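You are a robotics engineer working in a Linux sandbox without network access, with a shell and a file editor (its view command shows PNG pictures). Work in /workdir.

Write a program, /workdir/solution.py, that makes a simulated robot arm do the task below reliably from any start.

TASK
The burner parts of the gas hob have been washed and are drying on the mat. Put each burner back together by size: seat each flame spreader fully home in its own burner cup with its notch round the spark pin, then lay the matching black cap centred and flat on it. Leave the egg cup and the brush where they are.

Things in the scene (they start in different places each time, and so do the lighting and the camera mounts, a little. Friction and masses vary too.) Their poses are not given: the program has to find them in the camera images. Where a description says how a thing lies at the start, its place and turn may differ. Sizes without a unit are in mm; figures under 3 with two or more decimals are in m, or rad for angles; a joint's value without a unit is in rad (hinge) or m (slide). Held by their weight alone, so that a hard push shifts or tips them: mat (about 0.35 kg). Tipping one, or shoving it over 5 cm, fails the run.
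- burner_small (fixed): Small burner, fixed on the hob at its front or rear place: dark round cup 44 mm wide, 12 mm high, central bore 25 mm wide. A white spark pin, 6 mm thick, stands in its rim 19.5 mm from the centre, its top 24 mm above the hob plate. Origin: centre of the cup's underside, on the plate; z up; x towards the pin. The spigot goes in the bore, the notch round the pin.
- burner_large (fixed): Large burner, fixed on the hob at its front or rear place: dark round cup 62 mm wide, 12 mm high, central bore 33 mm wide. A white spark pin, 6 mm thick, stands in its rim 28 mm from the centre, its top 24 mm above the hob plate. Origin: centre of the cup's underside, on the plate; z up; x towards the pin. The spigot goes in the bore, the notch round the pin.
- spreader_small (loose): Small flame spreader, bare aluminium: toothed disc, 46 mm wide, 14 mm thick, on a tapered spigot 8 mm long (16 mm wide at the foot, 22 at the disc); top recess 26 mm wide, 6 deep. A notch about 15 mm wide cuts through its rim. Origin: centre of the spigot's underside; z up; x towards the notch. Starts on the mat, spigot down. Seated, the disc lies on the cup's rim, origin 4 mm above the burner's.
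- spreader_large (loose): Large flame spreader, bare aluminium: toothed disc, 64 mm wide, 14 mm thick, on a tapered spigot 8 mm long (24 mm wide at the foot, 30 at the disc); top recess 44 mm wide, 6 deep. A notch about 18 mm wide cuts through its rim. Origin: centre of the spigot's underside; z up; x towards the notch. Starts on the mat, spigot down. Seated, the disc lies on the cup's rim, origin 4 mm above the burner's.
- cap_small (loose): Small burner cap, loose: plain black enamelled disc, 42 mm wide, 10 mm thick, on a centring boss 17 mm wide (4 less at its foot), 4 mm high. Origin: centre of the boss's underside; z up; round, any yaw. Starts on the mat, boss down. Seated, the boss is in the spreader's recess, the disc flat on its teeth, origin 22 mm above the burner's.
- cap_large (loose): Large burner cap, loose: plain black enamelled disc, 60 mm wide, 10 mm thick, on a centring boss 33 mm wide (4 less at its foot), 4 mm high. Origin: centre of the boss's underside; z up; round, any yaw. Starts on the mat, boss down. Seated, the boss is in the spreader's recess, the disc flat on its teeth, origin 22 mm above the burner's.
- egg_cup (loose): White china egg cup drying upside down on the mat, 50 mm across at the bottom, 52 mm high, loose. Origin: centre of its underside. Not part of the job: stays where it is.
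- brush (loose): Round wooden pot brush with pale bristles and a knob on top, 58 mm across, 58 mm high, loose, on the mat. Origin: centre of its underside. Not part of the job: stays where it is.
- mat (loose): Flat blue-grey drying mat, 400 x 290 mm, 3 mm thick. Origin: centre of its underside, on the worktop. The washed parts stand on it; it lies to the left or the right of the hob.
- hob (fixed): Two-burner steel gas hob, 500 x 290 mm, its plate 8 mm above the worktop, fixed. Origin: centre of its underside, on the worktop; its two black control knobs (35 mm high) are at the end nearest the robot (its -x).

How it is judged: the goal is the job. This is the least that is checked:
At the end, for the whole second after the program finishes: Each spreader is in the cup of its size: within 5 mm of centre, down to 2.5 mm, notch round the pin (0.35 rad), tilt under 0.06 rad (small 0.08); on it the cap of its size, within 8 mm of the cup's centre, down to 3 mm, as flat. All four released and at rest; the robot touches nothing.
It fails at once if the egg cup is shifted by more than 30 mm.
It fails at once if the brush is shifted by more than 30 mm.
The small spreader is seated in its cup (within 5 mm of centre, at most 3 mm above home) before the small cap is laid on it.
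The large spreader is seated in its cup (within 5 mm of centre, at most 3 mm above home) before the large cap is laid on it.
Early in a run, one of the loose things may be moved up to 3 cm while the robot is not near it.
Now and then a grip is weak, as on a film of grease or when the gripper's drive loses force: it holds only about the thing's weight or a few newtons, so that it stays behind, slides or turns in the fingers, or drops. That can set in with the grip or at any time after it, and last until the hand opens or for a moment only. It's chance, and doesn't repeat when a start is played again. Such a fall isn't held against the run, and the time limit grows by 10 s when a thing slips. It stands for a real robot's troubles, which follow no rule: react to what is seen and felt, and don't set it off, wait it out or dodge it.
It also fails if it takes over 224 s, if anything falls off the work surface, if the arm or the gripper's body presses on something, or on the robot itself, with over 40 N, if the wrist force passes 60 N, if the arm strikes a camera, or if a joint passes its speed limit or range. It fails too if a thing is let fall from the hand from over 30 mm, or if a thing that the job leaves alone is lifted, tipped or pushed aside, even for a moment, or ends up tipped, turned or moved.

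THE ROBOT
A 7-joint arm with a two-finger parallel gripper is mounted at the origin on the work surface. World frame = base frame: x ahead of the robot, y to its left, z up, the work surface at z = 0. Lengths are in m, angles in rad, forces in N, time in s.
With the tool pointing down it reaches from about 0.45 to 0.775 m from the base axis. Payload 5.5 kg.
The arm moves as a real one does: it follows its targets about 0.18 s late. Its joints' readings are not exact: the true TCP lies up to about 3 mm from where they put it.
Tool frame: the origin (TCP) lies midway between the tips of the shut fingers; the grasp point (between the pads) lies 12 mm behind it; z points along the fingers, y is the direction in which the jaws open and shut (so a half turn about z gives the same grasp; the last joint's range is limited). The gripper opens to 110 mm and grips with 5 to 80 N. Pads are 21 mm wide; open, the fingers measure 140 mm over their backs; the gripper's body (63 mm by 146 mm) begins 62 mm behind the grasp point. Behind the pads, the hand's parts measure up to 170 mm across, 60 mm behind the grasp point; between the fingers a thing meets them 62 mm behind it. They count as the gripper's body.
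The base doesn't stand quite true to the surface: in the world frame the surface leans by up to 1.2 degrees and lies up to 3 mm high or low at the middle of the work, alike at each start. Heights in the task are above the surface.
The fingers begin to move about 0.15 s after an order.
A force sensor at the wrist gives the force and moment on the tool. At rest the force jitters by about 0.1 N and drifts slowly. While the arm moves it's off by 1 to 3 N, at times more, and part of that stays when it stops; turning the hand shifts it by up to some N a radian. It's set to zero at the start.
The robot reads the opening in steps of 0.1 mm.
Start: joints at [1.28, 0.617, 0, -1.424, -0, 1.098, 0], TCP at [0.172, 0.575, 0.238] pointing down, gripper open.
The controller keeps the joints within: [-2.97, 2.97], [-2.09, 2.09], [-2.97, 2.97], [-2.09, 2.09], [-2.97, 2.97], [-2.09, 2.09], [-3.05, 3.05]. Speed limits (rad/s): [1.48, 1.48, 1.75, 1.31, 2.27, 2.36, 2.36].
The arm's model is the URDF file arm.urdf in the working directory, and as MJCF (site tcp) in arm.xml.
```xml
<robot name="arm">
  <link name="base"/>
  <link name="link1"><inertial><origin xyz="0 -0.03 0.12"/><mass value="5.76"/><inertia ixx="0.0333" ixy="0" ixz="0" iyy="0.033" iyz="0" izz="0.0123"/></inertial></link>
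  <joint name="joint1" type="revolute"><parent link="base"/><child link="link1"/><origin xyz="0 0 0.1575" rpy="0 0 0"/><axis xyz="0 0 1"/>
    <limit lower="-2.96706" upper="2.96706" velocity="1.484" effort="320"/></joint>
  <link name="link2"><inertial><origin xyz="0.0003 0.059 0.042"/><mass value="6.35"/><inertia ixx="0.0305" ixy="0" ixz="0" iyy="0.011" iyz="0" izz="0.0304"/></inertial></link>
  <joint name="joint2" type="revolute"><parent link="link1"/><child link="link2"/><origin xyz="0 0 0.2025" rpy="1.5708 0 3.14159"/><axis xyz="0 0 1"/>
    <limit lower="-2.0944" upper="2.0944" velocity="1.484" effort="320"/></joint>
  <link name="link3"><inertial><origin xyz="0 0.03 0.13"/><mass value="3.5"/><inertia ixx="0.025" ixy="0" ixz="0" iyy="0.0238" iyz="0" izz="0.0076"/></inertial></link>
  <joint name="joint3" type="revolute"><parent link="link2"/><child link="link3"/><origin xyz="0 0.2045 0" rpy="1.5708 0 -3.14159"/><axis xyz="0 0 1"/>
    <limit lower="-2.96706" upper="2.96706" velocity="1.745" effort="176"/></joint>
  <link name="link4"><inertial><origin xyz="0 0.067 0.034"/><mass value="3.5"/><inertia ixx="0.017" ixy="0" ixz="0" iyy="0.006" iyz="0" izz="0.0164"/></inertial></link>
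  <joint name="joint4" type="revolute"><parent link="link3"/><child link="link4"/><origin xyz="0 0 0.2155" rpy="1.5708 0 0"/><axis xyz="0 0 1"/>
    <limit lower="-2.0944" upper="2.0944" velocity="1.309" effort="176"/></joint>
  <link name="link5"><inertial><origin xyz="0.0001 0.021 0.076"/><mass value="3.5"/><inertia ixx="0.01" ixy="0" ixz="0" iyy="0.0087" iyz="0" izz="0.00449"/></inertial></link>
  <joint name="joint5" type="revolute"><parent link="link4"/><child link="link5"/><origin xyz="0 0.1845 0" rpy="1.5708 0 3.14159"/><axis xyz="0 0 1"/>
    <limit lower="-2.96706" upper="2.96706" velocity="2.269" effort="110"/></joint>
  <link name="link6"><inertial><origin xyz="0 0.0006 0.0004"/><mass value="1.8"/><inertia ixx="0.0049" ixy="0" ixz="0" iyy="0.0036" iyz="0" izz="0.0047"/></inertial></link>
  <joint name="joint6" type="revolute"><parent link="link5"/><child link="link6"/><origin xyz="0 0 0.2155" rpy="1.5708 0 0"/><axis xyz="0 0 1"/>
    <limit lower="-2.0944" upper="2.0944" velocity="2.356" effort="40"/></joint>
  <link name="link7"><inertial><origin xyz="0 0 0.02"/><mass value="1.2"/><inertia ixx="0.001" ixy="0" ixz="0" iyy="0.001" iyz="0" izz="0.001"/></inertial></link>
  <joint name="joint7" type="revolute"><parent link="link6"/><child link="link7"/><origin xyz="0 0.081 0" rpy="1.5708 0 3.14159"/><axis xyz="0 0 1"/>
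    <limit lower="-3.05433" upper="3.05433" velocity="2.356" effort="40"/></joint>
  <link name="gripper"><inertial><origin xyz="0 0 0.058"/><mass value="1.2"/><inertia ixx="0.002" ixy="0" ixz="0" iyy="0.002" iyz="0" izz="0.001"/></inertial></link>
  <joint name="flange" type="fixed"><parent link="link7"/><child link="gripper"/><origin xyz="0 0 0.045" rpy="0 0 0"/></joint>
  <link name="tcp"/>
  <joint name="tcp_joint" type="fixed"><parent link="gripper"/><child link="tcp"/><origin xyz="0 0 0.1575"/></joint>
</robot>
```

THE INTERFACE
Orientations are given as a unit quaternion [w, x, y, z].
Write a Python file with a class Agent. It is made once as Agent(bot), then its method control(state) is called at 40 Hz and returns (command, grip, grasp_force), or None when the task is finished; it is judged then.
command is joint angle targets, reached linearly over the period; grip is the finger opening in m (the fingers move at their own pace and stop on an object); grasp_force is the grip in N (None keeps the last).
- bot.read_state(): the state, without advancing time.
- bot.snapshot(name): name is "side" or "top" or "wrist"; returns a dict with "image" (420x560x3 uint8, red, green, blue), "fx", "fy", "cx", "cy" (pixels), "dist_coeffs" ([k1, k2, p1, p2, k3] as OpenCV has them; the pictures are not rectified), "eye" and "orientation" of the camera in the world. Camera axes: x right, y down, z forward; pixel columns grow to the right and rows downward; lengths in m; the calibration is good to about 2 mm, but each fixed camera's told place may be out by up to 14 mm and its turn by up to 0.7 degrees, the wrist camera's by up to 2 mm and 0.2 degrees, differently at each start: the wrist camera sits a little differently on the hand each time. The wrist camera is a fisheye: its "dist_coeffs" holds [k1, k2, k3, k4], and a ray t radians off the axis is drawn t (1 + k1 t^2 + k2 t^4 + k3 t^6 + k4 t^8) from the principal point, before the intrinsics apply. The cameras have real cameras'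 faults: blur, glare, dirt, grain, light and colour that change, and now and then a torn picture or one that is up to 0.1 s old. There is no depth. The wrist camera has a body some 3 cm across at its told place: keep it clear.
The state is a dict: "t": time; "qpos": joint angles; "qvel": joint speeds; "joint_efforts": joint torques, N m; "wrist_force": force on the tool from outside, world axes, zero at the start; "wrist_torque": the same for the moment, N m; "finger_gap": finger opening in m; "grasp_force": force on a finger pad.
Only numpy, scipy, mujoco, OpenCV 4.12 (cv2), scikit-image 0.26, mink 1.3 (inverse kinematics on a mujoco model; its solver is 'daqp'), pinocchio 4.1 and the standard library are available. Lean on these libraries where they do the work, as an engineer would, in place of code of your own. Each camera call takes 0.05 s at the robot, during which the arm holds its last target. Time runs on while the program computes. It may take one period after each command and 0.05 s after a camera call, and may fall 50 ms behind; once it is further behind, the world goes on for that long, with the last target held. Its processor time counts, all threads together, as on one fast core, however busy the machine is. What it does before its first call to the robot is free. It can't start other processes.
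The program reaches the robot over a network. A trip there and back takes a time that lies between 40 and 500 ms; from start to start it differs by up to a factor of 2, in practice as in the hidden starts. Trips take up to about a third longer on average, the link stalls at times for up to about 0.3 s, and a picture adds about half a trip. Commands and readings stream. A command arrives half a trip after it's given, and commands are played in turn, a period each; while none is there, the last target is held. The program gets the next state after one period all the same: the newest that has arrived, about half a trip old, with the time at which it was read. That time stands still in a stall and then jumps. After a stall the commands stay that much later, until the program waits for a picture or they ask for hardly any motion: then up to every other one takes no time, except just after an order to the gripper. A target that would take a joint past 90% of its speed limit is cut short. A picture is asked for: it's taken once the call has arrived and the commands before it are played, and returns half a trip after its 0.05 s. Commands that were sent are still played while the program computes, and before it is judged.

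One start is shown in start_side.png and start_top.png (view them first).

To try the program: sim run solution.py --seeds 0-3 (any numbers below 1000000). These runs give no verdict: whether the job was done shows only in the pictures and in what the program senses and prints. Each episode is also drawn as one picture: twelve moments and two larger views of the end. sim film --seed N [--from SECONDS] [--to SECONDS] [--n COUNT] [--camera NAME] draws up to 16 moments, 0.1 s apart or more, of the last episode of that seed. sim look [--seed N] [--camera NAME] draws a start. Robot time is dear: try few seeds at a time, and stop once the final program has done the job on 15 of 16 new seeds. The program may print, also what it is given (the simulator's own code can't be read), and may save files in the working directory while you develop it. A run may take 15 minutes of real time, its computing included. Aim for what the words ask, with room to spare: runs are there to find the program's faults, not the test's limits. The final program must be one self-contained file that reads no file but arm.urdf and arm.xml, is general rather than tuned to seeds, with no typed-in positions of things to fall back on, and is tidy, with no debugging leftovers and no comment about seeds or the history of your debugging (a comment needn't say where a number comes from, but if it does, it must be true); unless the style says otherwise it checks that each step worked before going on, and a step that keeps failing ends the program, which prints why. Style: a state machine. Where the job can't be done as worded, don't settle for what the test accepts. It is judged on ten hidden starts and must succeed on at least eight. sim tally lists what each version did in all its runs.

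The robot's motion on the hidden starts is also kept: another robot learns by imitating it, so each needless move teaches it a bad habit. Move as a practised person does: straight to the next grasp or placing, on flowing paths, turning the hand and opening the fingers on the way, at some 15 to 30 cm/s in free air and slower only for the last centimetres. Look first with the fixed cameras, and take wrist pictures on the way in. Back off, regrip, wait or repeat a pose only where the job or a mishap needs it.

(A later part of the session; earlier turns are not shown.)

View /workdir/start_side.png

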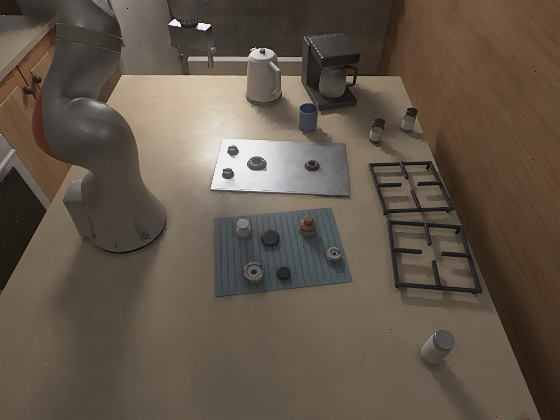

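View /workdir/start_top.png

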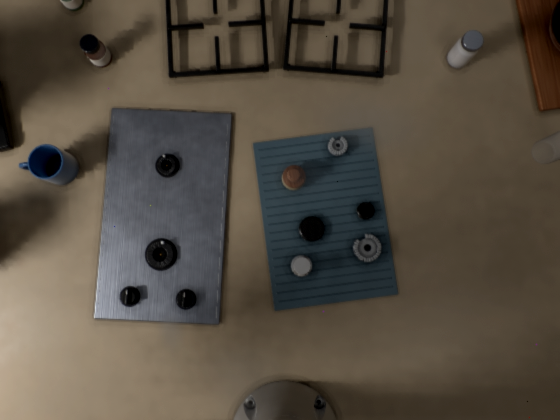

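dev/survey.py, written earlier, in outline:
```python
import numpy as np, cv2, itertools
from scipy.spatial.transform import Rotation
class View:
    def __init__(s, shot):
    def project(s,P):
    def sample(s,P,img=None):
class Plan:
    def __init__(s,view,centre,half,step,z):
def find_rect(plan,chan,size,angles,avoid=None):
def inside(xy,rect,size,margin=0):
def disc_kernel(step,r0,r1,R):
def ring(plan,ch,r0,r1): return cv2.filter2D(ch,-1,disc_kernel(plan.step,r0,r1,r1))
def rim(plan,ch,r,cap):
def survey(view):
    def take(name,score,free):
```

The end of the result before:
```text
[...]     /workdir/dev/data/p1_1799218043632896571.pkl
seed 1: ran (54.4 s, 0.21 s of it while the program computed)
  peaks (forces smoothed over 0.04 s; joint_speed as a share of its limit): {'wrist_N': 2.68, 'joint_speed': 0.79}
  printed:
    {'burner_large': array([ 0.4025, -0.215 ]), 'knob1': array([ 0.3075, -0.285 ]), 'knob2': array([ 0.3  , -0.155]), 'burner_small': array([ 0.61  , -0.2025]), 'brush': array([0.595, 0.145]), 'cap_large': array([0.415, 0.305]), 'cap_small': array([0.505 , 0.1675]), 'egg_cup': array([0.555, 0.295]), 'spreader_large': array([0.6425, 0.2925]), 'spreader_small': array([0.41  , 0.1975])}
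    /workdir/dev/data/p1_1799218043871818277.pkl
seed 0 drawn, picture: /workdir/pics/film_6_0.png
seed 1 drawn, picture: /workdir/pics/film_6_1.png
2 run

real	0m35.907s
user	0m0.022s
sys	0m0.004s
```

```bash
cd /workdir; python - <<'E'
import pickle,glob,numpy as np,cv2
for n,f in enumerate(sorted(glob.glob('dev/data/p1*'))):
    o=pickle.load(open(f,'rb')); ims=[s[1]['image'] for s in o['shots'][2:]]; print(len(ims)); ims.append(ims[0]*0)
    cv2.imwrite(f'dev/m{n}.png',np.vstack([np.hstack([im[40:380,40:520] for im in ims[i*4:i*4+4]]) for i in range(5)])[...,::-1])
E
```

View /workdir/dev/m0.png

View /workdir/dev/m1.png

```text
19
19
```

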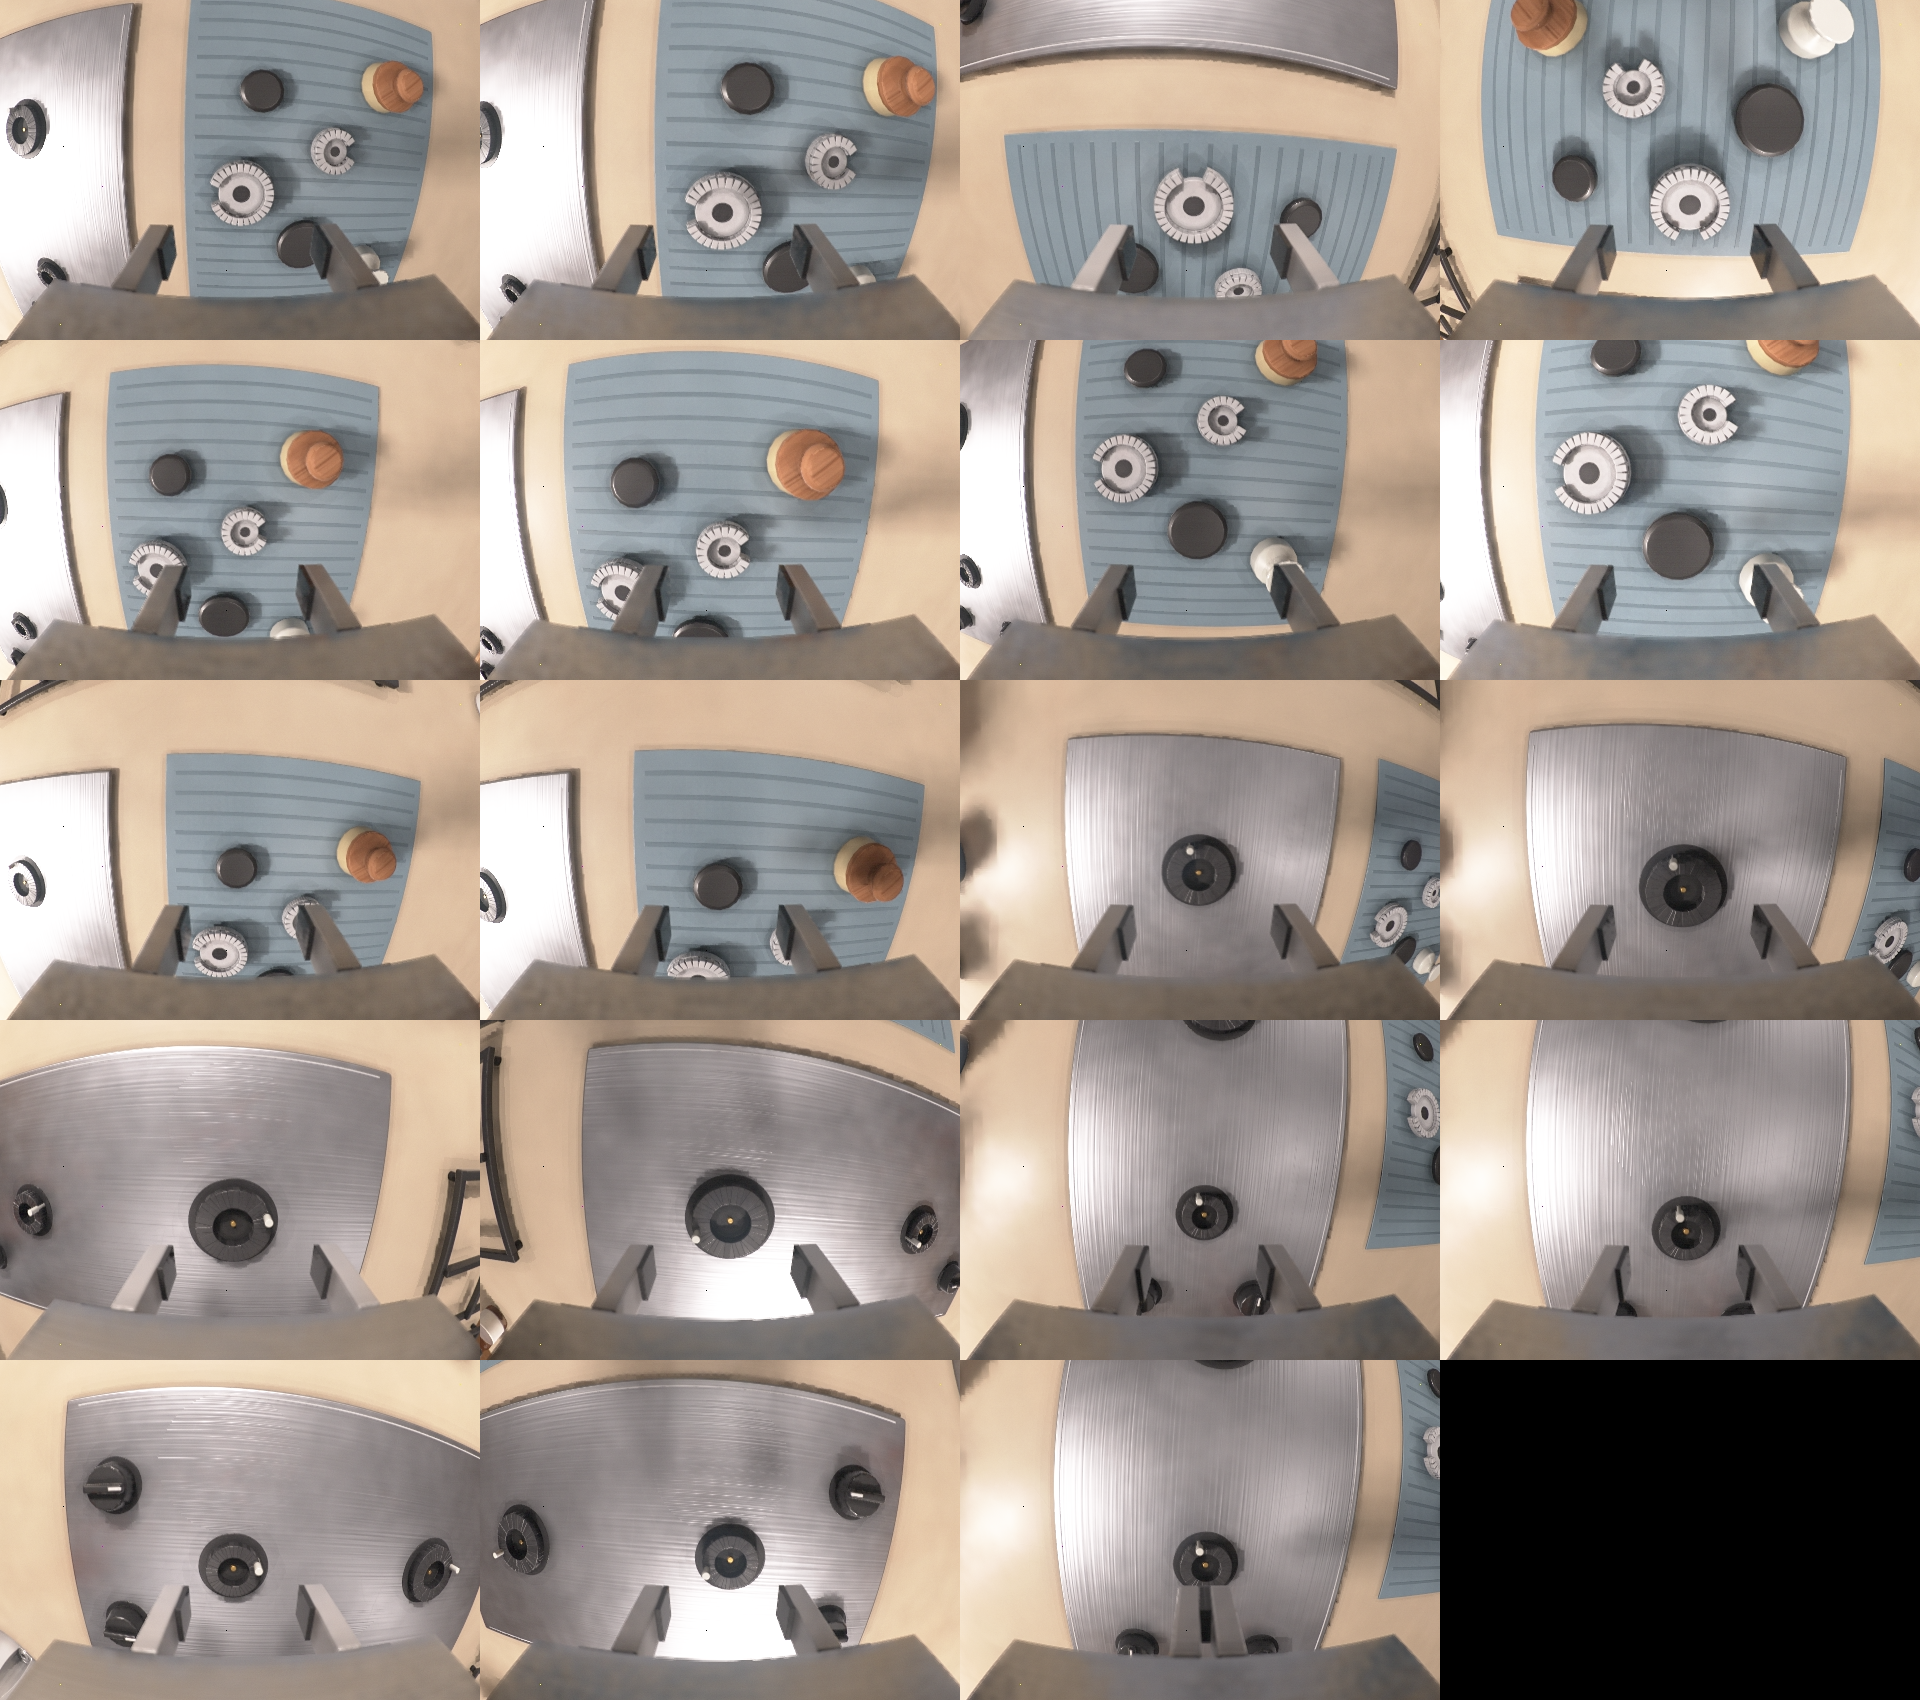

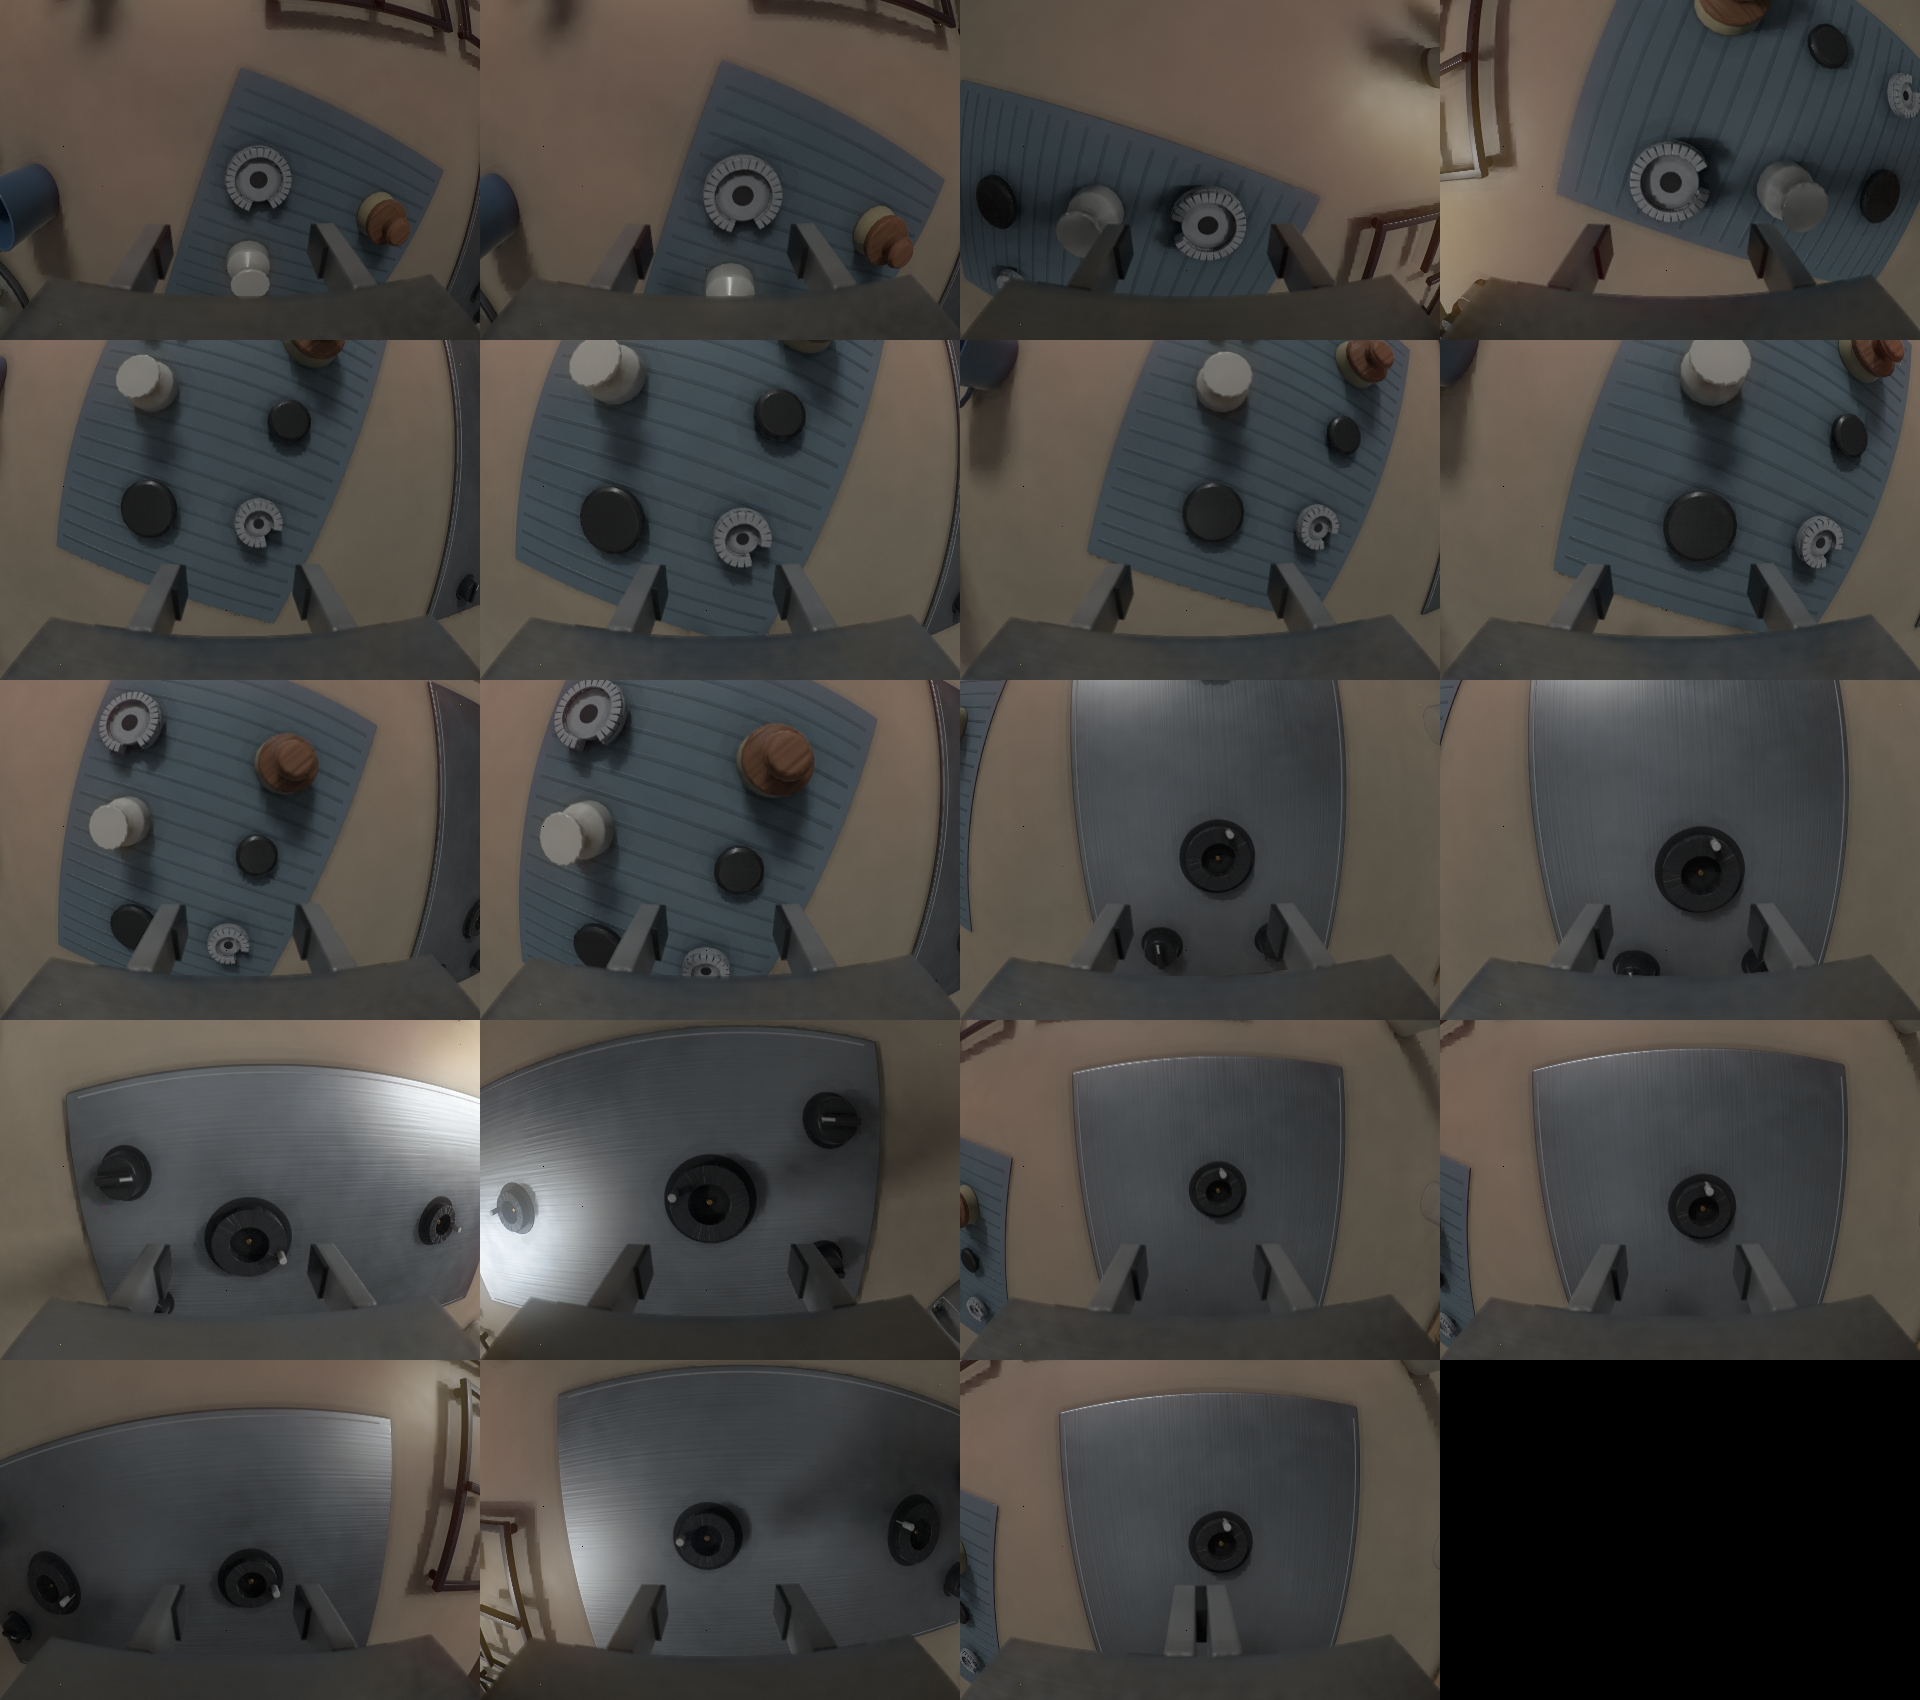

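```bash
cd /workdir; cat > dev/z.py <<'E'
import pickle,glob,numpy as np,cv2
from survey import *
rows=[]
for n,f in enumerate(sorted(glob.glob('dev/data/p1*'))):
    o=pickle.load(open(f,'rb')); t=[]
    for i in [3,4,7,9,11,13,14,17]:
        k,d,st,p=o['shots'][i]; v=View(d); z={'s':.025,'c':.017,'b':.008}[k[0]]
        g=np.stack(np.meshgrid(np.linspace(.055,-.055,440),np.linspace(.055,-.055,440),indexing='ij'),-1)+o['o'][k]
        uv=v.project(np.dstack([g,np.full((440,440),z)])).astype(np.float32)
        im=cv2.remap(v.image,uv[...,0],uv[...,1],cv2.INTER_CUBIC)
        im=(255*(im/np.percentile(im,99.8)).clip(0,1)**.7).astype(np.uint8); t.append(im)
    rows+= [np.hstack(t[:4]),np.hstack(t[4:])]
cv2.imwrite('dev/m.png',np.vstack(rows)[...,::-1])
E
python dev/z.py
```

View /workdir/dev/m.png

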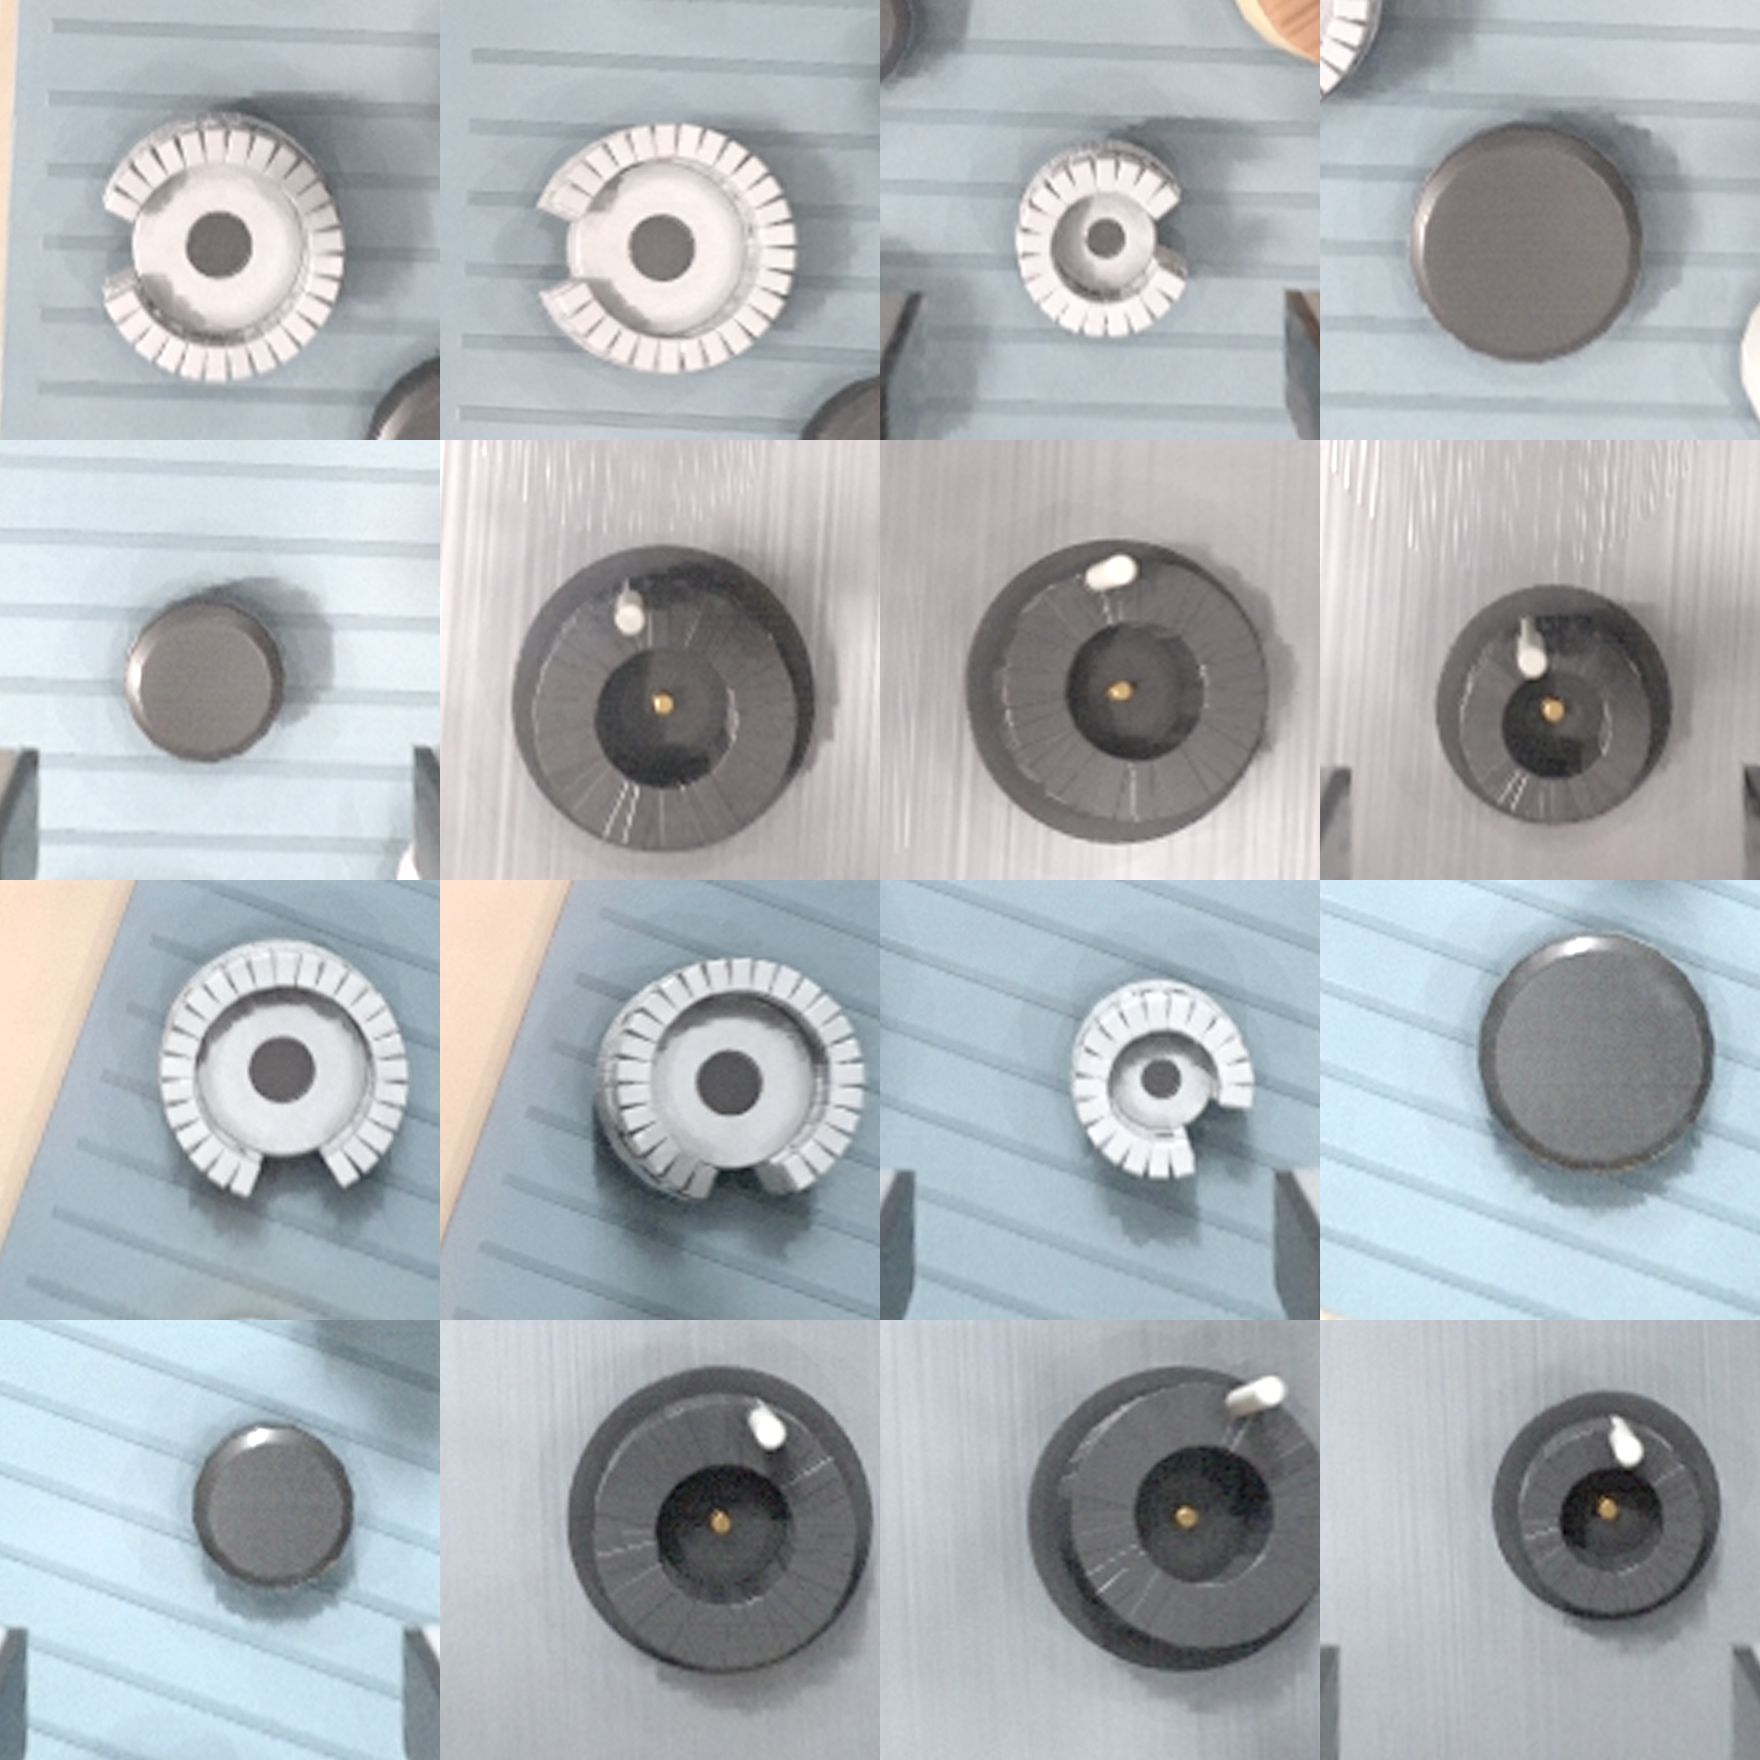

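```bash
cd /workdir; cat > dev/fit.py <<'E'
import pickle,glob,numpy as np,cv2,time
from survey import *
from scipy.optimize import least_squares
# circles: radius,height,polarity(+ darker inside),side(0 all, 1 far, -1 near)
M={'spreader_large':[(.032,.022,-1,1),(.032,.008,-1,-1),(.0083,.016,1,0)],
'spreader_small':[(.023,.022,-1,1),(.023,.008,-1,-1),(.005,.016,1,0)],
'cap_large':[(.030,.011,1,1),(.030,.004,1,-1)],'cap_small':[(.021,.011,1,1),(.021,.004,1,-1)],
'burner_large':[(.038,.0005,1,0)],'burner_small':[(.029,.0005,1,0)]}
A=np.linspace(0,2*np.pi,72,endpoint=False); U=np.c_[np.cos(A),np.sin(A),0*A]
def fit(v,k,p,ch):
    for it,w in enumerate([4,2.5,2,2]):
        L=[];N=[];E=[];W=[];I=[]
        for ci,(r,h,pol,side) in enumerate(M[k]):
            loc=U*r+[0,0,h]; facing=((v.eye-p-loc)*U).sum(1)
            m=np.ones(72,bool) if side==0 else facing*side<0
            loc=loc[m]; uv=v.project(p+loc); t=v.project(p+loc+np.cross([0,0,1],U[m])*1e-4)-uv
            n=np.c_[t[:,1],-t[:,0]]; n/=np.linalg.norm(n,axis=1)[:,None]; n*=np.sign((n*(v.project(p+loc+U[m]*1e-4)-uv)).sum(1))[:,None]
            s=np.arange(-w-1,w+1.01,.25); g=(uv[:,None]+n[:,None]*s[:,None]).astype(np.float32)
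            pr=cv2.remap(ch,g[...,0],g[...,1],cv2.INTER_CUBIC); d=pol*(pr[:,4:]-pr[:,:-4]); s=s[2:-2]
            i=d[:,2:-2].argmax(1)+2; a=np.arange(len(i)); den=d[a,i-2]-2*d[a,i]+d[a,i+2]
            off=s[i]+.5*np.clip(.5*(d[a,i-2]-d[a,i+2])/np.minimum(den,-1e-6),-1,1)
            L.append(loc);N.append(n);E.append(uv+n*off[:,None]);W.append(np.clip(d[a,i]/np.median(d[a,i]),0,1));I.append(np.full(len(i),ci))
        L,N,E,W,I=map(np.concatenate,(L,N,E,W,I))
        f=lambda x:((v.project(x+L)-E)*N).sum(1)
        p=least_squares(lambda x:f(x)*W,p,loss='cauchy',f_scale=.4,x_scale=1e-3).x
    r=f(p); return p,[round(float(np.median(r[I==i])),2) for i in range(len(M[k]))],np.median(abs(r)),E
if __name__=='__main__':
  for f in sorted(glob.glob('dev/data/p1*')):
    o=pickle.load(open(f,'rb')); print()
    for k,d,st,pp in o['shots'][2:-1]:
        v=View(d); z0=.008 if k[0]=='b' else .003
        pl=Plan(v,o['o'][k],np.array([.09,.09]),.001,z0+M[k][0][1]); r,h,pol,_=M[k][0]
        sc=pol*rim(pl,pl.log[...,0],r,.05); i=np.unravel_index(sc[55:-55,55:-55].argmax(),(71,71)); p=np.r_[pl.xy[55:-55,55:-55][i],z0]
        res=[]
        for ch in (v.image[...,0].astype(np.float32),(v.image[...,0].astype(np.float32)/255)**2.2):
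            q,med,mad,E=fit(v,k,p,ch); res.append(f'{(q*1000-[0,0,z0*1000]).round(1)} {med} {mad:.2f}')
        print(f'{k:15}',pp[2:],*res,sep=' | ')
E
python dev/fit.py
```

```text

spreader_large  | [0.12 0.  ] | [515.1 -46.9  -3.5] [0.18, 0.06, -0.44] 0.39 | [514.3 -46.7  -5.1] [0.08, 0.55, -0.76] 0.55
spreader_large  | [0.075 0.   ] | [515.8 -47.4  -1.6] [0.44, -0.04, -0.43] 0.38 | [515.6 -47.3  -2.2] [0.37, 0.01, -0.59] 0.45
spreader_large  | [0.075 1.57 ] | [517.9 -51.   -2.7] [0.24, -0.24, -0.61] 0.34 | [517.8 -51.1  -3.3] [0.19, -0.18, -0.79] 0.33
spreader_large  | [ 0.075 -1.57 ] | [518.9 -45.3  -2. ] [0.36, -0.09, -0.67] 0.44 | [518.9 -45.2  -2.4] [0.35, -0.02, -0.8] 0.45
spreader_small  | [0.12 0.  ] | [ 558.1 -138.9   -6.3] [0.21, -0.32, -0.15] 0.30 | [ 558.1 -139.    -6.7] [0.22, -0.17, -0.2] 0.28
spreader_small  | [0.075 0.   ] | [ 558.8 -139.4   -3.9] [0.25, -0.16, -0.14] 0.30 | [ 558.7 -139.4   -4.5] [0.19, -0.05, -0.21] 0.28
cap_large       | [0.12 0.  ] | [ 451.  -116.3   -3.4] [-0.02, 0.07] 0.18 | [ 451.3 -116.3   -2.6] [-0.03, 0.12] 0.20
cap_large       | [0.075 0.   ] | [ 450.7 -116.6   -3. ] [-0.05, 0.11] 0.21 | [ 451.  -116.6   -2.4] [-0.02, 0.08] 0.25
cap_small       | [0.12 0.  ] | [611.5 -65.8 -10.4] [-0.06, 0.02] 0.22 | [612.  -65.8  -8.9] [-0.06, 0.07] 0.25
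cap_small       | [0.075 0.   ] | [611.2 -66.2  -9.5] [-0.03, 0.03] 0.24 | [611.4 -66.2  -8.8] [-0.05, 0.07] 0.25
burner_large    | [0.12 0.  ] | [593.  217.    0.9] [-0.02] 0.14 | [593.5 216.9   2.1] [0.03] 0.16
burner_large    | [0.075 0.   ] | [593.3 216.7   1.1] [-0.03] 0.21 | [593.7 216.6   1.8] [0.0] 0.20
burner_large    | [0.075 1.57 ] | [5.946e+02 2.136e+02 3.000e-01] [0.02] 0.16 | [594.6 213.8   0.8] [0.03] 0.17
burner_large    | [ 0.075 -1.57 ] | [5.960e+02 2.183e+02 4.000e-01] [-0.03] 0.13 | [596.  218.2   0.7] [-0.07] 0.15
burner_small    | [0.12 0.  ] | [383.4 229.6   5.1] [-0.01] 0.13 | [383.9 229.5   6.5] [0.01] 0.15
burner_small    | [0.075 0.   ] | [383.7 229.3   5.4] [0.0] 0.18 | [384.1 229.3   6.4] [0.02] 0.22
burner_small    | [0.075 1.57 ] | [384.8 226.4   4.5] [0.0] 0.18 | [384.8 226.7   5.2] [-0.01] 0.19
burner_small    | [ 0.075 -1.57 ] | [386.2 230.9   4.5] [-0.05] 0.13 | [386.2 230.7   4.9] [-0.04] 0.11

spreader_large  | [0.12 0.  ] | [646.7 276.2  -4.8] [0.27, -0.13, -0.33] 0.28 | [646.4 276.1  -6.2] [0.26, -0.0, -0.54] 0.32
spreader_large  | [0.075 0.   ] | [647.  276.   -3.8] [0.33, -0.07, -0.68] 0.35 | [646.8 275.9  -4.9] [0.23, -0.03, -0.82] 0.39
spreader_large  | [0.075 1.57 ] | [647.1 270.9  -3.6] [0.28, -0.21, -0.34] 0.31 | [647.2 270.7  -4.3] [0.18, -0.06, -0.52] 0.33
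spreader_large  | [ 0.075 -1.57 ] | [652.1 276.5  -4.5] [0.16, 1.18, -0.52] 0.52 | [652.  276.3  -4.4] [0.11, 1.3, -0.64] 0.57
spreader_small  | [0.12 0.  ] | [412.9 181.6  -1.5] [0.53, -0.19, -0.19] 0.34 | [412.5 181.5  -3.4] [0.42, -0.13, -0.36] 0.40
spreader_small  | [0.075 0.   ] | [ 4.133e+02  1.815e+02 -1.000e-01] [0.65, -0.26, -0.23] 0.40 | [412.9 181.4  -1.5] [0.5, -0.19, -0.37] 0.46
cap_large       | [0.12 0.  ] | [424.9 290.6  -1.6] [-0.06, 0.07] 0.27 | [ 4.251e+02  2.907e+02 -3.000e-01] [-0.02, 0.11] 0.26
cap_large       | [0.075 0.   ] | [425.1 290.4  -0.7] [-0.04, 0.09] 0.27 | [425.3 290.5  -0. ] [-0.05, 0.1] 0.30
cap_small       | [0.12 0.  ] | [509.5 153.4  -7.6] [-0.01, 0.05] 0.21 | [509.9 153.4  -6.4] [-0.07, 0.09] 0.24
cap_small       | [0.075 0.   ] | [509.7 153.2  -5.9] [0.02, 0.04] 0.21 | [510.1 153.3  -5. ] [0.03, 0.03] 0.21
burner_large    | [0.12 0.  ] | [ 408.  -229.6    1.2] [-0.0] 0.08 | [ 408.3 -229.5    2.1] [-0.0] 0.10
burner_large    | [0.075 0.   ] | [ 408.2 -229.8    1.5] [-0.02] 0.10 | [ 408.4 -229.8    2. ] [-0.03] 0.12
burner_large    | [0.075 1.57 ] | [ 407.6 -234.6    1. ] [-0.01] 0.15 | [ 407.6 -234.4    1.4] [-0.02] 0.18
burner_large    | [ 0.075 -1.57 ] | [ 412.5 -230.4    1.4] [0.02] 0.11 | [ 412.4 -230.7    2.3] [0.03] 0.07
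burner_small    | [0.12 0.  ] | [ 617.5 -219.2   -2.9] [-0.01] 0.10 | [ 617.9 -219.1   -1.5] [-0.04] 0.12
burner_small    | [0.075 0.   ] | [ 617.8 -219.4   -2.5] [-0.02] 0.10 | [ 618.  -219.3   -1.8] [-0.01] 0.09
burner_small    | [0.075 1.57 ] | [ 617.3 -224.3   -3.2] [-0.01] 0.11 | [ 617.2 -223.9   -2.5] [-0.01] 0.15
burner_small    | [ 0.075 -1.57 ] | [ 622.2 -220.    -2.3] [0.04] 0.12 | [ 622.1 -220.4   -1.2] [0.05] 0.12
```

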